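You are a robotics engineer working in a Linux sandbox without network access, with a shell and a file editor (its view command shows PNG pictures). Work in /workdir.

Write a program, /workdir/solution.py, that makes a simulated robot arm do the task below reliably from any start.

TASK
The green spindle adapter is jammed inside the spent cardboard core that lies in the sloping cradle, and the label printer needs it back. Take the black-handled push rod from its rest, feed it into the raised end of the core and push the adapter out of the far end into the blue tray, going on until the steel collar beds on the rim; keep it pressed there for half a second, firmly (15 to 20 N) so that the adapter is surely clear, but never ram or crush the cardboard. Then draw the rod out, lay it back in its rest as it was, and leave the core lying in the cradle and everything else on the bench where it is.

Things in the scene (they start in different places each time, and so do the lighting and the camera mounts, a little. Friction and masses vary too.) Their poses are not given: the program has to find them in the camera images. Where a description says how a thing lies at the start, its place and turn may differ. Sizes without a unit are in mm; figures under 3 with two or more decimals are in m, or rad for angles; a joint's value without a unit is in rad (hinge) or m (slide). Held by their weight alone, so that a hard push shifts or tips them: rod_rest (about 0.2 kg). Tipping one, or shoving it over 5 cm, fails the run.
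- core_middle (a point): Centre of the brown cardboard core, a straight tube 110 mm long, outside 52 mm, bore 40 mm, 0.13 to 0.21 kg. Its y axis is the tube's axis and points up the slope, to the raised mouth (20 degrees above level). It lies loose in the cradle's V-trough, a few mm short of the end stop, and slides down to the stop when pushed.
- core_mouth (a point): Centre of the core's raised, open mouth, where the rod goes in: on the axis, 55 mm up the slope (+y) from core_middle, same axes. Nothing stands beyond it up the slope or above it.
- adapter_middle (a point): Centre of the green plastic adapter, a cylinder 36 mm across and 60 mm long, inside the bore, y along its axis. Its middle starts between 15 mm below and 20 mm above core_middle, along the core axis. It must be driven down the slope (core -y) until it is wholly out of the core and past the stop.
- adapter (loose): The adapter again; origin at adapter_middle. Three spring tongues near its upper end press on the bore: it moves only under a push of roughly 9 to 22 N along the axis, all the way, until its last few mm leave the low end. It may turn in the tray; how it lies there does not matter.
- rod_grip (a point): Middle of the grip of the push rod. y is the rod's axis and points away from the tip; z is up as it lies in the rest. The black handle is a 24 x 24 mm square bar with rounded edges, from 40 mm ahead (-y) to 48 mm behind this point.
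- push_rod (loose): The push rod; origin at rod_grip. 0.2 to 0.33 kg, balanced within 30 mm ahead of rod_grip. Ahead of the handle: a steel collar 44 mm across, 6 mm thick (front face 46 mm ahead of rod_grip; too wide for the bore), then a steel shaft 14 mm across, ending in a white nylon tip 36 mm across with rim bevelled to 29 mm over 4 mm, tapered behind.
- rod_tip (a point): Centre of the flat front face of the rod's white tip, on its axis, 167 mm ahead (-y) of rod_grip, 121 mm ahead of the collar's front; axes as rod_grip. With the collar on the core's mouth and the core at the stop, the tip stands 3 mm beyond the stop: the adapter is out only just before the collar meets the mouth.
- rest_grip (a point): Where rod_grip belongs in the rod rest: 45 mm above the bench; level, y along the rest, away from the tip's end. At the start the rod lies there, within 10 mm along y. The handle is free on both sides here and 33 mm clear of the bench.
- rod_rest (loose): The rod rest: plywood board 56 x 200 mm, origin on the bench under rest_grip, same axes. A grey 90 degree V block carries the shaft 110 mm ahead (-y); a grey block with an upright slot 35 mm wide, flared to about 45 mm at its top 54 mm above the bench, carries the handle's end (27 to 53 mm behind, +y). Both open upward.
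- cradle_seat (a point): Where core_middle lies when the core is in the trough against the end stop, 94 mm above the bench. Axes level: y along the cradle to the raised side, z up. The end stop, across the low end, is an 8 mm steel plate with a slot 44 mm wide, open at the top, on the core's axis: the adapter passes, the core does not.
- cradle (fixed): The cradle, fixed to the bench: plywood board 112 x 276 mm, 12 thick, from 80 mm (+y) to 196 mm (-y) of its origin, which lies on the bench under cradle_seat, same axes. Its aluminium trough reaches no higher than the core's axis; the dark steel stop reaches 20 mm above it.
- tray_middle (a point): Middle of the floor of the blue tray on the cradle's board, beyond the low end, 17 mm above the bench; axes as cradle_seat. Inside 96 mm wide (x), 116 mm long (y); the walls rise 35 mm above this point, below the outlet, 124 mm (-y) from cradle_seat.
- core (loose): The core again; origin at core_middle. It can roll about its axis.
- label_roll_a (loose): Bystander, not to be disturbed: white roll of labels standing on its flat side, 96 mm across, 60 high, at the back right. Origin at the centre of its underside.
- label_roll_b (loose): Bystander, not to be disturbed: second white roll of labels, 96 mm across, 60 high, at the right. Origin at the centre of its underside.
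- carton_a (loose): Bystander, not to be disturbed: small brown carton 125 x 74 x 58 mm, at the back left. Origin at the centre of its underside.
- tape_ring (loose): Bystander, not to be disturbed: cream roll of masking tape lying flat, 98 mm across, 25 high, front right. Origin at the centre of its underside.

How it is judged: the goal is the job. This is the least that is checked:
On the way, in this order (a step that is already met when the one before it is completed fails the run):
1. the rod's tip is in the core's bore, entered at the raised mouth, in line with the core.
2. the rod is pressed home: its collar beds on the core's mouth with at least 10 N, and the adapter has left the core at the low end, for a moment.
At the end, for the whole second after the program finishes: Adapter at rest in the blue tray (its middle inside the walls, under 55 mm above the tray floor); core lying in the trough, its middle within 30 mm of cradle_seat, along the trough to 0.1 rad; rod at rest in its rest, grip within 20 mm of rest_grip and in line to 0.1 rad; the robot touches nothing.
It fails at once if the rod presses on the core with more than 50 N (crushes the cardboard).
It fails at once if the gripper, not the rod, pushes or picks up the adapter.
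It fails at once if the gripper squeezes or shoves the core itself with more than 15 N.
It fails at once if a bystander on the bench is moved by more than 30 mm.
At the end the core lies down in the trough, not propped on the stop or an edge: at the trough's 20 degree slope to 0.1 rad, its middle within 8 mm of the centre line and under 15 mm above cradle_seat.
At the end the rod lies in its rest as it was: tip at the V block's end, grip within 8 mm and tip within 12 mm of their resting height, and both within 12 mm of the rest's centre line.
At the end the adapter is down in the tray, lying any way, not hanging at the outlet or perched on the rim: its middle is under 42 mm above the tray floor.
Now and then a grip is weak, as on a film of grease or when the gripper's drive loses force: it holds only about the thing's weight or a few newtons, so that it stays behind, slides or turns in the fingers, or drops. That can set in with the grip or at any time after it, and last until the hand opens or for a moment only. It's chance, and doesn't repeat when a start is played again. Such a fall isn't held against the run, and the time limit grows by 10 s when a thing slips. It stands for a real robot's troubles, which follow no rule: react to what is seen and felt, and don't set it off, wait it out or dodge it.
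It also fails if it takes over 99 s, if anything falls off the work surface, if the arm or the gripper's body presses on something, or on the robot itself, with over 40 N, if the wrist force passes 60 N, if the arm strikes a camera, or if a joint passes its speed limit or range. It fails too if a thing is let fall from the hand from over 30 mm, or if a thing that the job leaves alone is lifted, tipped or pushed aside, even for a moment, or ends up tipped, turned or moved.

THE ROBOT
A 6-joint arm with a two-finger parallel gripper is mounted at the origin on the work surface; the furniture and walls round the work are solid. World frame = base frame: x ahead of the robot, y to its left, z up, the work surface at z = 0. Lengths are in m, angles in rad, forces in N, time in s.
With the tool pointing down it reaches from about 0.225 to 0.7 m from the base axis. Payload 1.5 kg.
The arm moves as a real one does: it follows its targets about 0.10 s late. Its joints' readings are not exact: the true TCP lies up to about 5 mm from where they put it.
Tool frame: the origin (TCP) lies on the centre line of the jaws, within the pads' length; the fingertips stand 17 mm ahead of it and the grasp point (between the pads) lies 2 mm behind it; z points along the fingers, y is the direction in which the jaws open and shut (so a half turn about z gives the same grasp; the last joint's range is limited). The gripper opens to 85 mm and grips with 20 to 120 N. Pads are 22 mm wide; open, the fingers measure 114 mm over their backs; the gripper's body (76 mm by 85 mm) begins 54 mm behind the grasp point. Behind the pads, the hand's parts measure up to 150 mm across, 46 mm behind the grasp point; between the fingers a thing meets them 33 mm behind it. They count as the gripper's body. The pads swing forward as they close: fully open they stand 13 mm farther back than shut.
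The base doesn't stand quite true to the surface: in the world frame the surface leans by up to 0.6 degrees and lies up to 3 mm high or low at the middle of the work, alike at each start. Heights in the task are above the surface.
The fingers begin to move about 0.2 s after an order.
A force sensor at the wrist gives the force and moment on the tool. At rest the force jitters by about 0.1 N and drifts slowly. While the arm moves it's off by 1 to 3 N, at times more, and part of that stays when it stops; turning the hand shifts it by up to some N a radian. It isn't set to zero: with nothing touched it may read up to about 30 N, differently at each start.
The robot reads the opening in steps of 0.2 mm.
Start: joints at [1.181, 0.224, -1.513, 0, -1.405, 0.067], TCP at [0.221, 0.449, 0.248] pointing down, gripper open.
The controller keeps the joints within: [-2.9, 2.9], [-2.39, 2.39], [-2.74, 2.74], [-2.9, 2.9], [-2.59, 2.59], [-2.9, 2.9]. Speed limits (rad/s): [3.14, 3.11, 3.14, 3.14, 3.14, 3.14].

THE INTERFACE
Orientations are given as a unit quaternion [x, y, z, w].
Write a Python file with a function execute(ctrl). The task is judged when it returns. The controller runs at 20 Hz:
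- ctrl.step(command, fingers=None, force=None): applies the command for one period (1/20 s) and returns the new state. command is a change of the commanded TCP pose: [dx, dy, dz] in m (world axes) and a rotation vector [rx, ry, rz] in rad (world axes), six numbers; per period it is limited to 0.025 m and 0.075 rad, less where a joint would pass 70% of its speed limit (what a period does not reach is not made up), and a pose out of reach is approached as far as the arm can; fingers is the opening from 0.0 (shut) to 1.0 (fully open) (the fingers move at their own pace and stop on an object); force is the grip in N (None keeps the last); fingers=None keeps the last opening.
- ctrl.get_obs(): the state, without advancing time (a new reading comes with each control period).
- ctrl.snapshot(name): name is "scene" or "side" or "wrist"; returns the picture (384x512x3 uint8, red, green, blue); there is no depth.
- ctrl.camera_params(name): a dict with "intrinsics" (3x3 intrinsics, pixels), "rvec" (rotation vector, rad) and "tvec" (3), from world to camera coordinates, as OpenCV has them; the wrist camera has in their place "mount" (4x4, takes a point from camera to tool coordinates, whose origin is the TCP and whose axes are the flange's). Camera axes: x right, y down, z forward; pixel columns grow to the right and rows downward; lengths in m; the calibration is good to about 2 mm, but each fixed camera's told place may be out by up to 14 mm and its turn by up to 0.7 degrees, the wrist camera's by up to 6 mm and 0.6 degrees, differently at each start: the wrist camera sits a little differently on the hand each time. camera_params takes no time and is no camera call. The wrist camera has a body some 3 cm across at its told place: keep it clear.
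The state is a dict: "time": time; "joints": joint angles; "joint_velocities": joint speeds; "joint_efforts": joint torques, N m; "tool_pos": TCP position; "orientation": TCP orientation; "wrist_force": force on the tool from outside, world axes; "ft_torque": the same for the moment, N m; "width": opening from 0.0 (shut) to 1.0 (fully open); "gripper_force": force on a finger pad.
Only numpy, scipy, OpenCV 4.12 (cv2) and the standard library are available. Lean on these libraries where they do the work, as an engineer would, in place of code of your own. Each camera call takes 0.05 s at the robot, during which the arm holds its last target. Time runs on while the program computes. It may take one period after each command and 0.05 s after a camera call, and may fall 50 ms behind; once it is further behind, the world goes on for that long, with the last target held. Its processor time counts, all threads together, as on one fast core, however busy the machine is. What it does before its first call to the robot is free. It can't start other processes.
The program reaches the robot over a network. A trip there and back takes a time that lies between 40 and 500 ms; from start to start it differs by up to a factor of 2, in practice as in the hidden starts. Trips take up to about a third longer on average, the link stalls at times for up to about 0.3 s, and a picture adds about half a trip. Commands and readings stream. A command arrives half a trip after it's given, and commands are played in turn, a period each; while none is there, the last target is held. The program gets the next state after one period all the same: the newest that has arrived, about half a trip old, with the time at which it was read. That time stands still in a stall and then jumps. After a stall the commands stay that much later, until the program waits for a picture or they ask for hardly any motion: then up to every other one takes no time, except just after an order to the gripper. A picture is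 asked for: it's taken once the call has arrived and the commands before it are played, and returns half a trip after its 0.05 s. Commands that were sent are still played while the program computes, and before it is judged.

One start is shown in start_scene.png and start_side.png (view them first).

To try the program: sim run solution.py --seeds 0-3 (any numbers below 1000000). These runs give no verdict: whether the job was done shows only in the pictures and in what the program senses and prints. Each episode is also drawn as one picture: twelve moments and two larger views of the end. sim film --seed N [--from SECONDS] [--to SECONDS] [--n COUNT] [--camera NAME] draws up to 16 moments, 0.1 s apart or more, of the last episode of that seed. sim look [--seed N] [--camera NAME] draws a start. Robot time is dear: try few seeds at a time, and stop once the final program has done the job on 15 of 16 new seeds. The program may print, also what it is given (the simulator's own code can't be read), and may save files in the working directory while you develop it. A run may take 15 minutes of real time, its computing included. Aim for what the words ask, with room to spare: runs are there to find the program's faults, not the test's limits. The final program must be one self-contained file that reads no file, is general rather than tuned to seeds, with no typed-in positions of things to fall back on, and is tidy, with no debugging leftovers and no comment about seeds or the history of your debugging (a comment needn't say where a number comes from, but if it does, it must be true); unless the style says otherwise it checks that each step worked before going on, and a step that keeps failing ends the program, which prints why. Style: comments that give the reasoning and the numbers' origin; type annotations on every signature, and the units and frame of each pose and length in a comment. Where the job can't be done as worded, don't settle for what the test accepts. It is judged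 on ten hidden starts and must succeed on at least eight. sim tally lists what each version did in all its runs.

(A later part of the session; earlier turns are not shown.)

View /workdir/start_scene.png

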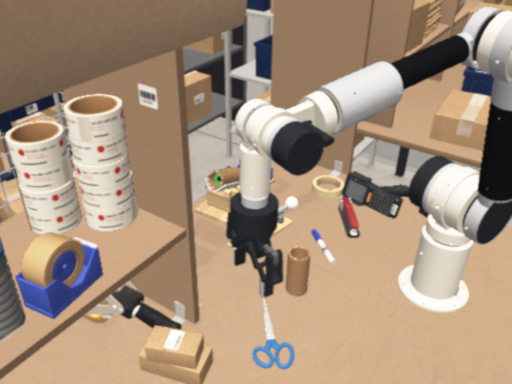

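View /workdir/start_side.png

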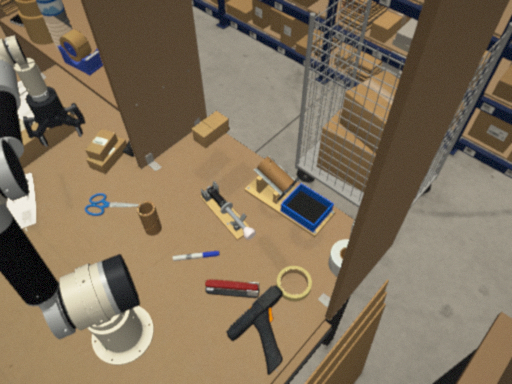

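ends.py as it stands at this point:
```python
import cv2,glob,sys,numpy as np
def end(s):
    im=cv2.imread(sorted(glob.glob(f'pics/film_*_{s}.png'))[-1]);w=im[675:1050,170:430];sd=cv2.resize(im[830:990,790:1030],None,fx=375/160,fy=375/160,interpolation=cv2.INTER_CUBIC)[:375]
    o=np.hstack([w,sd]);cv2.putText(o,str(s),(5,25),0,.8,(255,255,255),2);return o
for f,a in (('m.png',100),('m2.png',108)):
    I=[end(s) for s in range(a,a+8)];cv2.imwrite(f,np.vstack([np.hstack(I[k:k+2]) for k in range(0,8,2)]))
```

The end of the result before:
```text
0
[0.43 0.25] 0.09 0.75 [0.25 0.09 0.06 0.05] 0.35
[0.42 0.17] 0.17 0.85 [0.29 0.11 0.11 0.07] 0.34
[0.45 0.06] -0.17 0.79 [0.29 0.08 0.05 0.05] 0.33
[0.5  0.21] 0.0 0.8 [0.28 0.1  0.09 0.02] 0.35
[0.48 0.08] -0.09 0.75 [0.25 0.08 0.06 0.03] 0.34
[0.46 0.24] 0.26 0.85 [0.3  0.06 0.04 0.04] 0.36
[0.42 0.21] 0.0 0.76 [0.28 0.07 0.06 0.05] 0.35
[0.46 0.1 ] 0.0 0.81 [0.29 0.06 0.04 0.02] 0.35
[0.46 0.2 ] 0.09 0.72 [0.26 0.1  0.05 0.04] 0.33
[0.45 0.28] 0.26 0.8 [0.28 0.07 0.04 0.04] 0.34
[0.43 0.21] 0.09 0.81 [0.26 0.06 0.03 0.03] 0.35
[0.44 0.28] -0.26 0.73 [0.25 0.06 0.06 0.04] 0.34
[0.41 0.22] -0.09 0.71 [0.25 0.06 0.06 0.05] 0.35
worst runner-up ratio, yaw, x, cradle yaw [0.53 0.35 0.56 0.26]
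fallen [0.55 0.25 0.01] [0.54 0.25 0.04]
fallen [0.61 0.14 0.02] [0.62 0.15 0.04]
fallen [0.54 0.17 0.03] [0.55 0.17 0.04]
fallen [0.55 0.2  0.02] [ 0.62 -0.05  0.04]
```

```bash
cd /workdir; sim run solution.py --seeds 300-307 | grep -v "drawn\|survey\|printed"
```

```text
seed 300: ran (55.58 s, 2.65 s of it while the program computed)
  peaks (forces smoothed over 0.04 s; joint_speed as a share of its limit): {'wrist_N': 16.61, 'joint_speed': 0.31}
     11.0 s  rod at [0.419 0.287 0.042], cradle at [ 0.485  0.03  -0.001]
     16.8 s  rod in hand
     37.2 s  pressed with 16.7 to 17.4 N for 0.5 s, 120.8 mm deep
     50.3 s  rod laid down
     54.0 s  done: adapter in the tray, core in the cradle, rod in its rest
seed 301: ran (54.1 s, 2.7 s of it while the program computed)
  peaks (forces smoothed over 0.04 s; joint_speed as a share of its limit): {'wrist_N': 17.08, 'joint_speed': 0.32}
     10.6 s  rod at [0.439 0.156 0.043], cradle at [ 0.594 -0.01  -0.002]
     16.2 s  rod in hand
     37.2 s  pressed with 16.6 to 17.3 N for 0.5 s, 120.6 mm deep
     49.0 s  rod laid down
     52.5 s  done: adapter in the tray, core in the cradle, rod in its rest
seed 302: ran (55.29 s, 2.67 s of it while the program computed)
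  peaks (forces smoothed over 0.04 s; joint_speed as a share of its limit): {'wrist_N': 16.66, 'joint_speed': 0.32}
     11.1 s  rod at [0.478 0.035 0.042], cradle at [ 0.613 -0.024 -0.004]
     16.7 s  rod in hand
     38.0 s  pressed with 16.8 to 17.3 N for 0.5 s, 119.5 mm deep
     50.2 s  rod laid down
     53.7 s  done: adapter in the tray, core in the cradle, rod in its rest
seed 303: ran (57.13 s, 2.66 s of it while the program computed)
  peaks (forces smoothed over 0.04 s; joint_speed as a share of its limit): {'wrist_N': 16.33, 'joint_speed': 0.33}
     11.2 s  rod at [0.442 0.155 0.042], cradle at [ 0.619  0.118 -0.005]
     16.8 s  rod in hand
     38.9 s  pressed with 16.7 to 17.2 N for 0.5 s, 119.8 mm deep
     52.0 s  rod laid down
     55.5 s  done: adapter in the tray, core in the cradle, rod in its rest
seed 304: ran (56.77 s, 2.59 s of it while the program computed)
  peaks (forces smoothed over 0.04 s; joint_speed as a share of its limit): {'wrist_N': 16.84, 'joint_speed': 0.31}
     11.1 s  rod at [0.451 0.194 0.042], cradle at [ 0.616  0.044 -0.003]
     16.7 s  rod in hand
     38.4 s  pressed with 16.7 to 17.3 N for 0.5 s, 120.5 mm deep
     51.6 s  rod laid down
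     55.1 s  done: adapter in the tray, core in the cradle, rod in its rest
seed 305: ran (57.35 s, 2.84 s of it while the program computed)
  peaks (forces smoothed over 0.04 s; joint_speed as a share of its limit): {'wrist_N': 16.43, 'joint_speed': 0.35}
     11.9 s  rod at [0.502 0.226 0.041], cradle at [ 0.561 -0.038 -0.002]
     17.7 s  the rod has moved in the fingers: collar 2.2 mm, tip 2.3 mm
     17.7 s  rod in hand
     39.4 s  pressed with 16.6 to 17.2 N for 0.5 s, 120.6 mm deep
     52.0 s  rod laid down
     55.7 s  done: adapter in the tray, core in the cradle, rod in its rest
seed 306: ran (52.43 s, 2.77 s of it while the program computed)
  peaks (forces smoothed over 0.04 s; joint_speed as a share of its limit): {'wrist_N': 16.13, 'joint_speed': 0.29}
     10.3 s  rod at [0.506 0.131 0.041], cradle at [ 0.605 -0.018 -0.004]
     15.6 s  rod in hand
     36.6 s  pressed with 16.8 to 17.5 N for 0.5 s, 121.0 mm deep
     47.6 s  rod laid down
     50.8 s  done: adapter in the tray, core in the cradle, rod in its rest
seed 307: ran (55.51 s, 2.69 s of it while the program computed)
  peaks (forces smoothed over 0.04 s; joint_speed as a share of its limit): {'wrist_N': 16.56, 'joint_speed': 0.29}
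     11.1 s  rod at [0.506 0.16  0.041], cradle at [ 0.628 -0.033 -0.003]
     16.5 s  rod in hand
     38.4 s  pressed with 16.8 to 17.3 N for 0.5 s, 120.8 mm deep
     50.4 s  rod laid down
     53.9 s  done: adapter in the tray, core in the cradle, rod in its rest
8 run
```

```bash
cd /workdir; sim run solution.py --seeds 308-315 | grep -v "drawn\|survey\|printed"; sed -i 's/100),/300),/;s/108))/308))/' ends.py; python3 ends.py; sim tally | tail -20
```

View /workdir/m.png

View /workdir/m2.png

```text
seed 308: ran (67.66 s, 3.13 s of it while the program computed)
  peaks (forces smoothed over 0.04 s; joint_speed as a share of its limit): {'wrist_N': 17.63, 'joint_speed': 0.3}
     10.7 s  rod at [0.493 0.069 0.042], cradle at [ 0.614  0.012 -0.004]
     16.0 s  rod in hand
     18.9 s  the rod has moved in the fingers: collar 7.5 mm, tip 8.5 mm
     18.9 s  the grip gave way on the way to the core
     23.2 s  rod laid down
     30.7 s  rod in hand
     51.5 s  pressed with 16.7 to 17.3 N for 0.5 s, 120.2 mm deep
     62.8 s  rod laid down
     66.0 s  done: adapter in the tray, core in the cradle, rod in its rest
seed 309: ran (52.95 s, 2.74 s of it while the program computed)
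  peaks (forces smoothed over 0.04 s; joint_speed as a share of its limit): {'wrist_N': 17.46, 'joint_speed': 0.27}
     10.2 s  rod at [0.514 0.218 0.041], cradle at [ 0.605  0.02  -0.003]
     15.7 s  rod in hand
     37.3 s  pressed with 16.7 to 17.1 N for 0.5 s, 120.5 mm deep
     48.2 s  rod laid down
     51.4 s  done: adapter in the tray, core in the cradle, rod in its rest
seed 310: ran (53.64 s, 2.69 s of it while the program computed)
  peaks (forces smoothed over 0.04 s; joint_speed as a share of its limit): {'wrist_N': 16.95, 'joint_speed': 0.34}
     10.4 s  rod at [0.442 0.127 0.042], cradle at [ 0.616  0.068 -0.004]
     15.7 s  rod in hand
     37.5 s  pressed with 16.6 to 17.1 N for 0.5 s, 120.2 mm deep
     48.9 s  rod laid down
     52.1 s  done: adapter in the tray, core in the cradle, rod in its rest
seed 311: ran (56.03 s, 2.69 s of it while the program computed)
  peaks (forces smoothed over 0.04 s; joint_speed as a share of its limit): {'wrist_N': 16.14, 'joint_speed': 0.4}
     11.6 s  rod at [0.514 0.286 0.04 ], cradle at [ 0.526 -0.028 -0.001]
     17.2 s  rod in hand
     37.9 s  pressed with 16.6 to 17.4 N for 0.5 s, 120.4 mm deep
     50.8 s  rod laid down
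     54.4 s  done: adapter in the tray, core in the cradle, rod in its rest
seed 312: ran (54.05 s, 2.7 s of it while the program computed)
  peaks (forces smoothed over 0.04 s; joint_speed as a share of its limit): {'wrist_N': 17.18, 'joint_speed': 0.27}
     10.6 s  rod at [0.466 0.198 0.042], cradle at [ 0.587 -0.    -0.002]
     16.0 s  rod in hand
     38.0 s  pressed with 16.7 to 17.3 N for 0.5 s, 120.4 mm deep
     49.1 s  rod laid down
     52.4 s  done: adapter in the tray, core in the cradle, rod in its rest
seed 313: ran (55.63 s, 2.73 s of it while the program computed)
  peaks (forces smoothed over 0.04 s; joint_speed as a share of its limit): {'wrist_N': 16.7, 'joint_speed': 0.3}
     10.8 s  rod at [0.472 0.115 0.042], cradle at [ 0.621  0.059 -0.004]
     16.4 s  rod in hand
     38.4 s  pressed with 16.7 to 17.4 N for 0.5 s, 120.2 mm deep
     50.5 s  rod laid down
     54.0 s  done: adapter in the tray, core in the cradle, rod in its rest
seed 314: ran (55.91 s, 2.56 s of it while the program computed)
  peaks (forces smoothed over 0.04 s; joint_speed as a share of its limit): {'wrist_N': 16.51, 'joint_speed': 0.31}
     10.3 s  rod at [0.404 0.115 0.043], cradle at [ 0.596  0.052 -0.003]
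     14.2 s  the grip feels weak: taking it again
     17.6 s  rod in hand
     39.7 s  pressed with 16.8 to 17.3 N for 0.5 s, 120.1 mm deep
     51.2 s  rod laid down
     54.3 s  done: adapter in the tray, core in the cradle, rod in its rest
seed 315: ran (52.71 s, 2.67 s of it while the program computed)
  peaks (forces smoothed over 0.04 s; joint_speed as a share of its limit): {'wrist_N': 16.51, 'joint_speed': 0.28}
     10.1 s  rod at [0.444 0.262 0.042], cradle at [ 0.601  0.109 -0.003]
     15.3 s  rod in hand
     36.7 s  pressed with 16.7 to 17.1 N for 0.5 s, 120.3 mm deep
     47.9 s  rod laid down
     51.1 s  done: adapter in the tray, core in the cradle, rod in its rest
8 run
versions 1-2: 2 runs
version 3, dev.py: 1 runs, on seeds 1; peak wrist force 1 N, highest fall 0 mm, largest shift of a thing to be left alone 0 mm
version 4, dev.py: 1 runs, on seeds 1; peak wrist force 23 N, highest fall 4 mm, largest shift of a thing to be left alone 0 mm
version 5, dev.py: 4 runs, on seeds 2-5; peak wrist force 34 N, highest fall 6 mm, largest shift of a thing to be left alone 0 mm
version 6, dev.py: 4 runs, on seeds 3-6; peak wrist force 18 N, highest fall 6 mm, largest shift of a thing to be left alone 0 mm
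version 7, emu.py: 4 runs, on seeds 3-6; peak wrist force 37 N, highest fall 95 mm, largest shift of a thing to be left alone 0 mm
version 8, emu.py: 3 runs, on seeds 3-4,6; peak wrist force 17 N, highest fall 26 mm, largest shift of a thing to be left alone 0 mm
version 9, emu.py: 2 runs, on seeds 4,6; peak wrist force 19 N, highest fall 84 mm, largest shift of a thing to be left alone 0 mm
version 10, dev.py: 6 runs, on seeds 10-15; peak wrist force 17 N, highest fall 6 mm, largest shift of a thing to be left alone 0 mm
version 11, emu.py: 3 runs, on seeds 4,11,15; peak wrist force 32 N, highest fall 76 mm, largest shift of a thing to be left alone 0 mm
version 12, solution.py: 16 runs, on seeds 100-115; peak wrist force 17 N, highest fall 6 mm, largest shift of a thing to be left alone 0 mm
version 13, p2.py: 1 runs, on seeds 110; peak wrist force 0 N, highest fall 0 mm, largest shift of a thing to be left alone 0 mm
version 14, solution.py as it stands: 16 runs, on seeds 300-315; peak wrist force 18 N, highest fall 6 mm, largest shift of a thing to be left alone 0 mm
```

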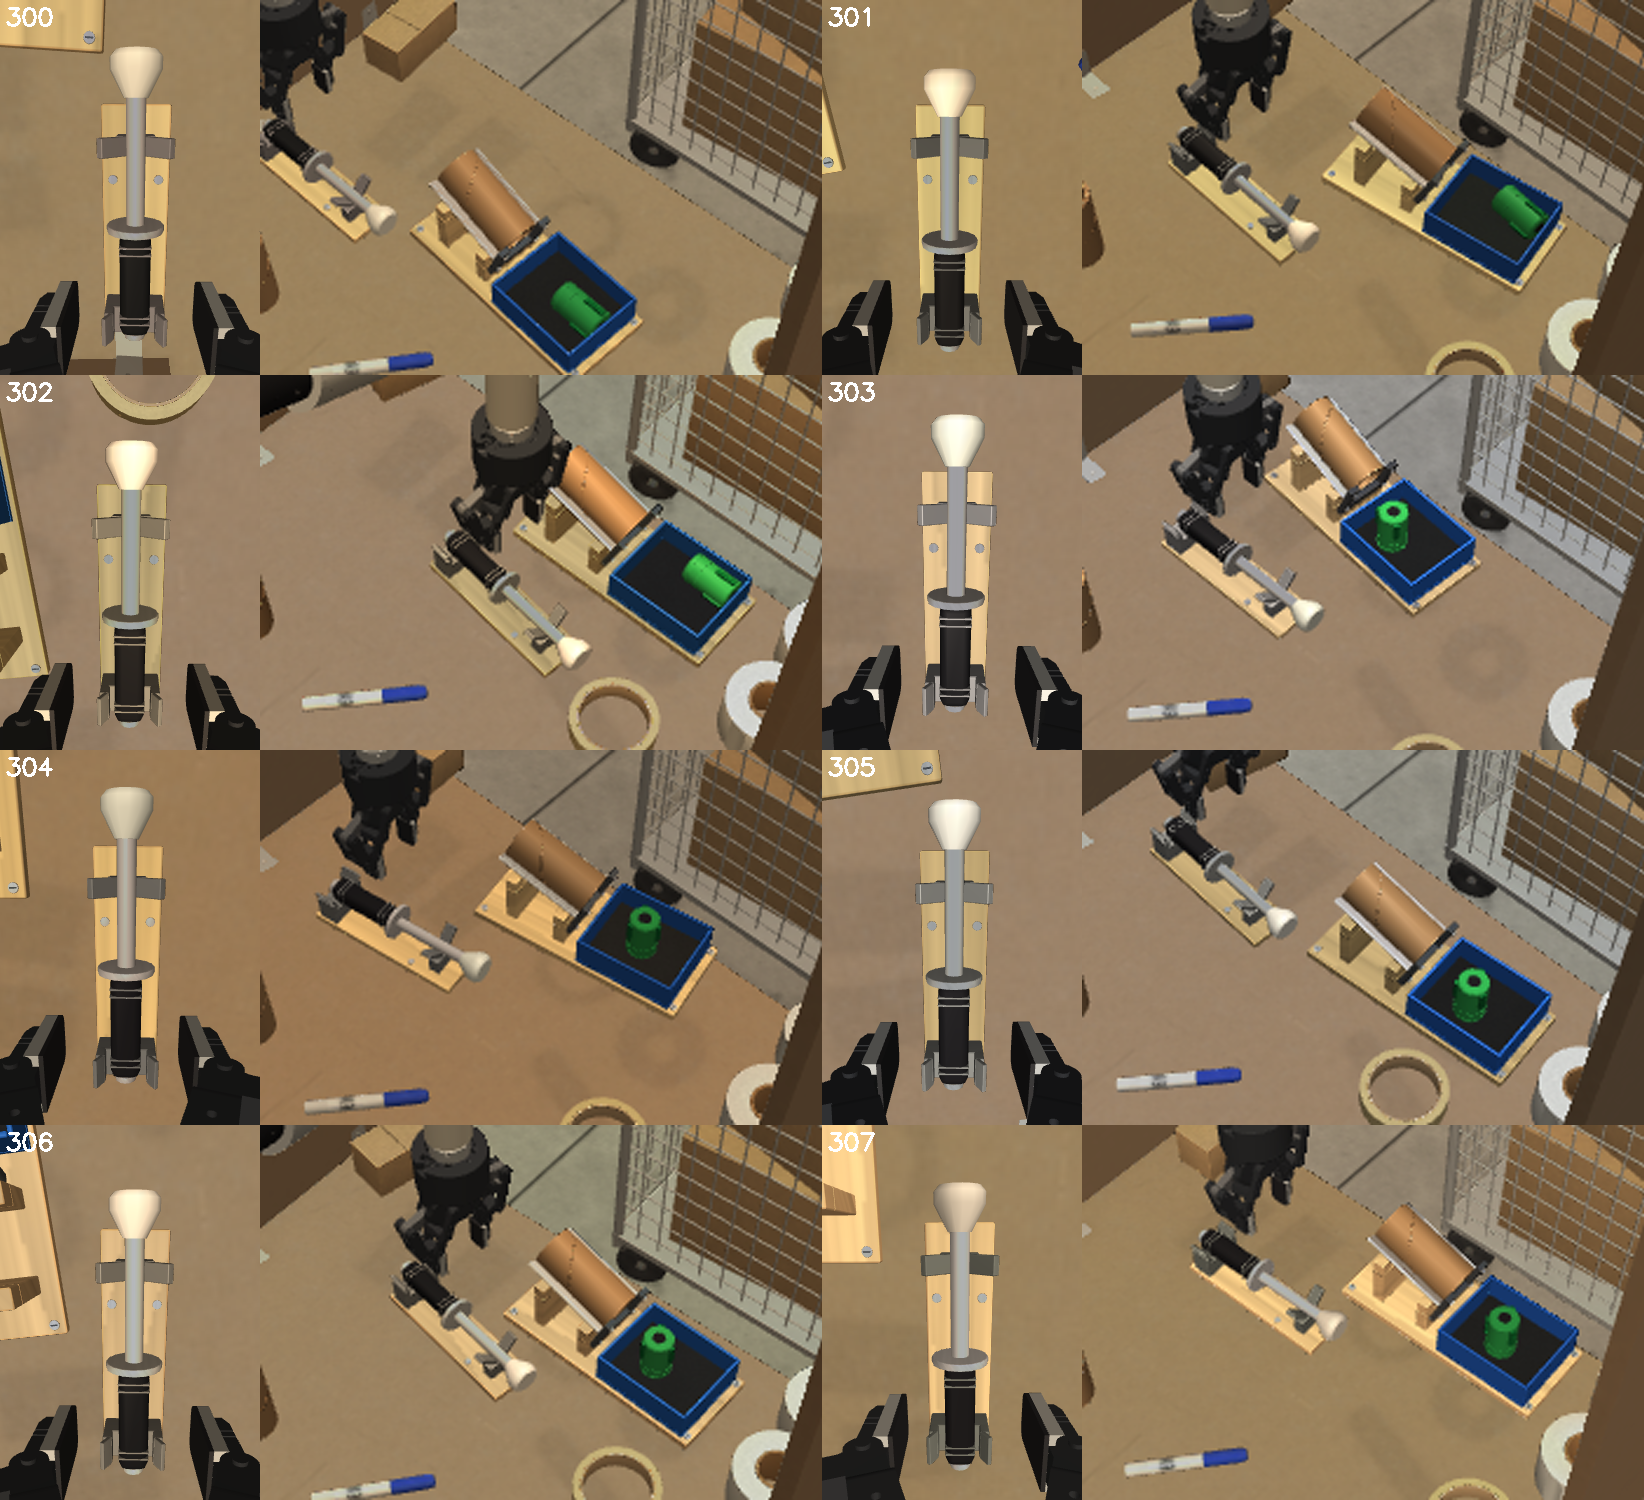

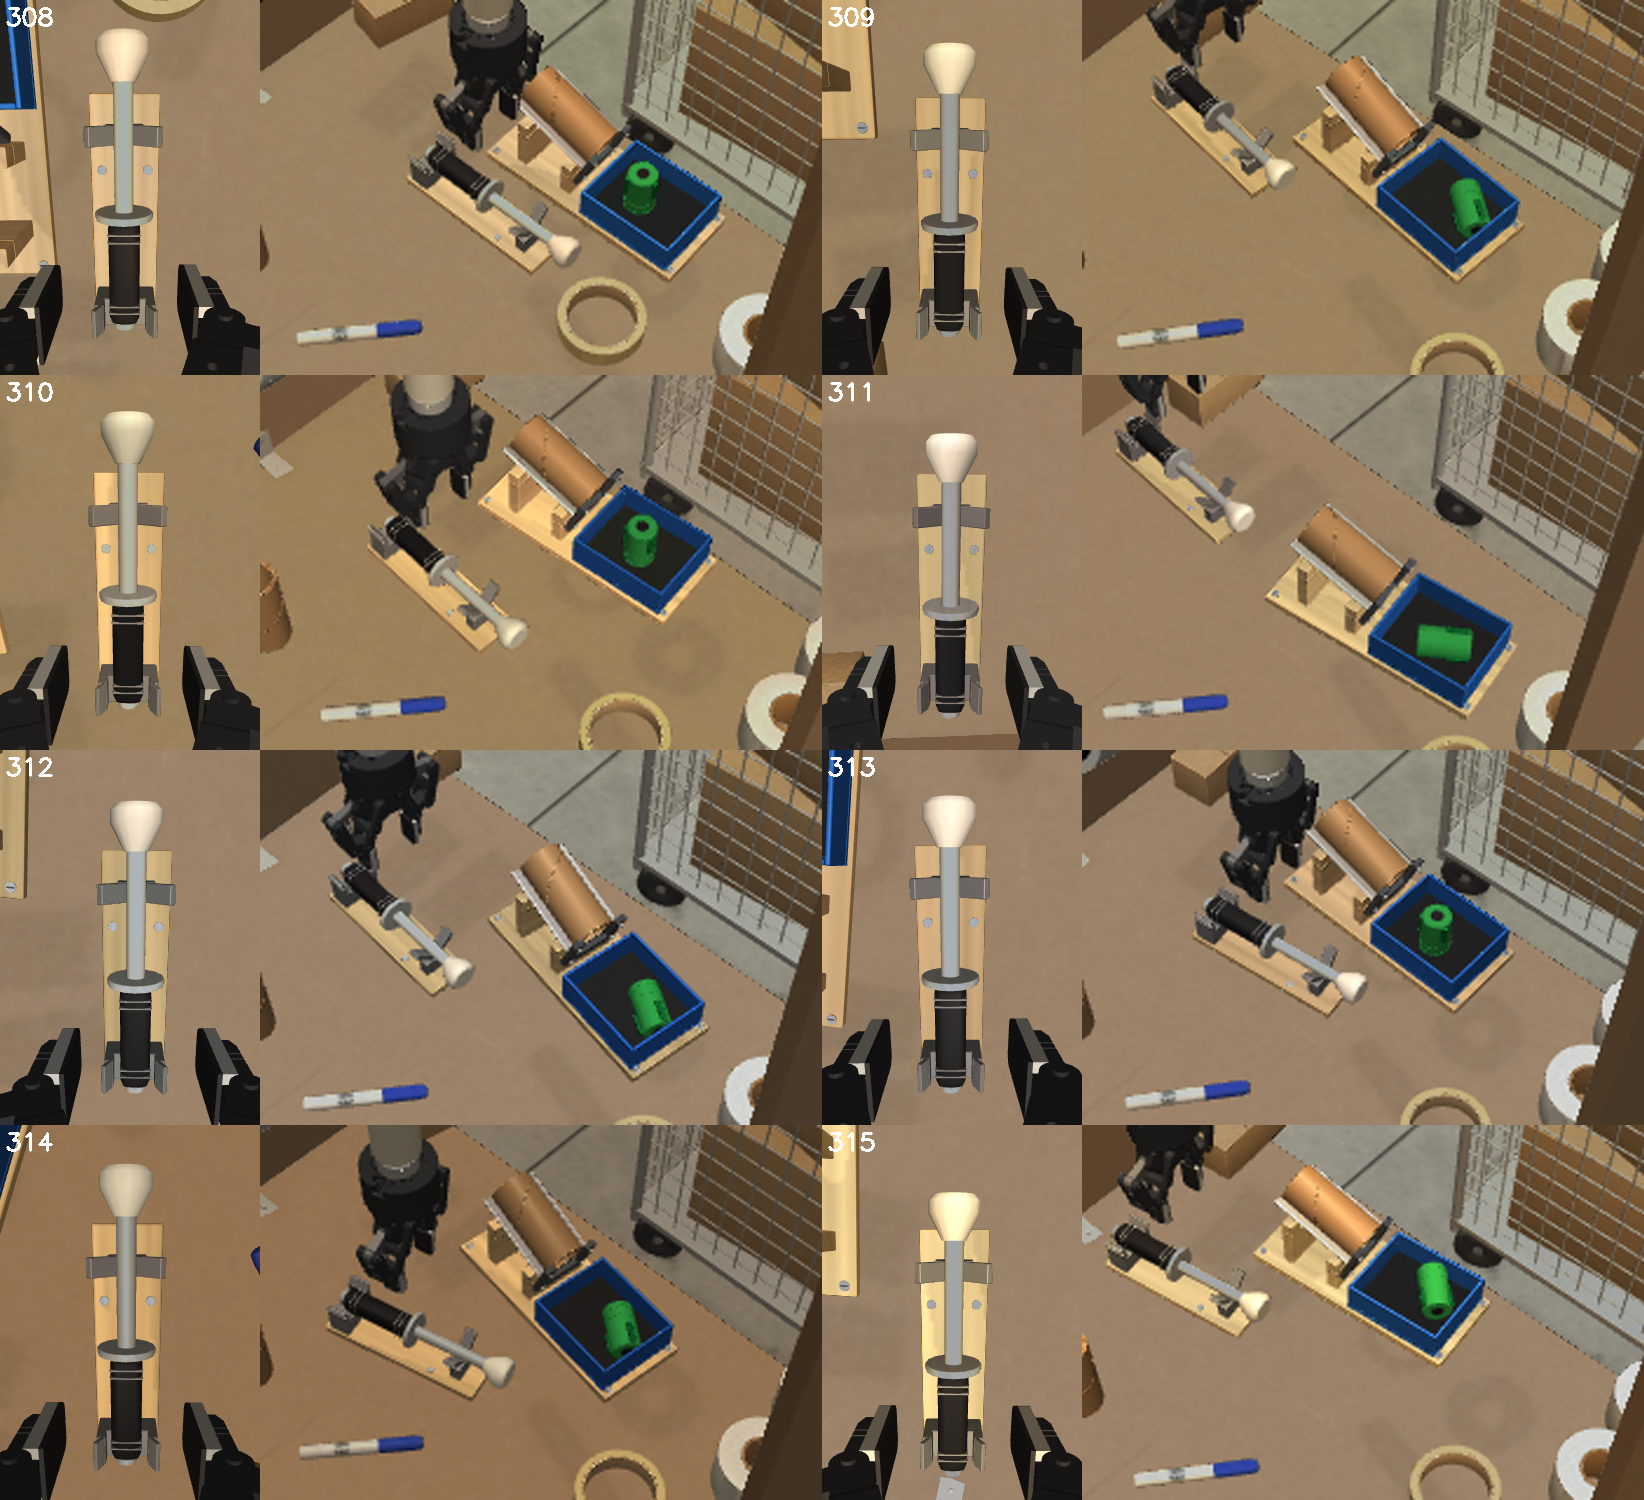

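```bash
cd /workdir && python3 -m py_compile solution.py && wc -l solution.py && grep -nciE 'DBG|seed|open\(' solution.py; sim tally | tail -40
```

```text
1313 solution.py
3
versions 1-2: 2 runs
version 3, dev.py: 1 runs, on seeds 1; peak wrist force 1 N, highest fall 0 mm, largest shift of a thing to be left alone 0 mm
version 4, dev.py: 1 runs, on seeds 1; peak wrist force 23 N, highest fall 4 mm, largest shift of a thing to be left alone 0 mm
version 5, dev.py: 4 runs, on seeds 2-5; peak wrist force 34 N, highest fall 6 mm, largest shift of a thing to be left alone 0 mm
version 6, dev.py: 4 runs, on seeds 3-6; peak wrist force 18 N, highest fall 6 mm, largest shift of a thing to be left alone 0 mm
version 7, emu.py: 4 runs, on seeds 3-6; peak wrist force 37 N, highest fall 95 mm, largest shift of a thing to be left alone 0 mm
version 8, emu.py: 3 runs, on seeds 3-4,6; peak wrist force 17 N, highest fall 26 mm, largest shift of a thing to be left alone 0 mm
version 9, emu.py: 2 runs, on seeds 4,6; peak wrist force 19 N, highest fall 84 mm, largest shift of a thing to be left alone 0 mm
version 10, dev.py: 6 runs, on seeds 10-15; peak wrist force 17 N, highest fall 6 mm, largest shift of a thing to be left alone 0 mm
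version 11, emu.py: 3 runs, on seeds 4,11,15; peak wrist force 32 N, highest fall 76 mm, largest shift of a thing to be left alone 0 mm
version 12, solution.py: 16 runs, on seeds 100-115; peak wrist force 17 N, highest fall 6 mm, largest shift of a thing to be left alone 0 mm
version 13, p2.py: 1 runs, on seeds 110; peak wrist force 0 N, highest fall 0 mm, largest shift of a thing to be left alone 0 mm
version 14, solution.py as it stands: 16 runs, on seeds 300-315; peak wrist force 18 N, highest fall 6 mm, largest shift of a thing to be left alone 0 mm
```

```bash
cd /workdir && grep -niE 'DBG|seed|open\(' solution.py
```

```text
762:def in_the_open(x: float, y: float) -> tuple[float, float]:
843:        self.arm.move(hand_down(*in_the_open(x, y), z + 0.135, yaw))
879:            arm.move(hand_down(*in_the_open(x, y), 0.27, 0))
```

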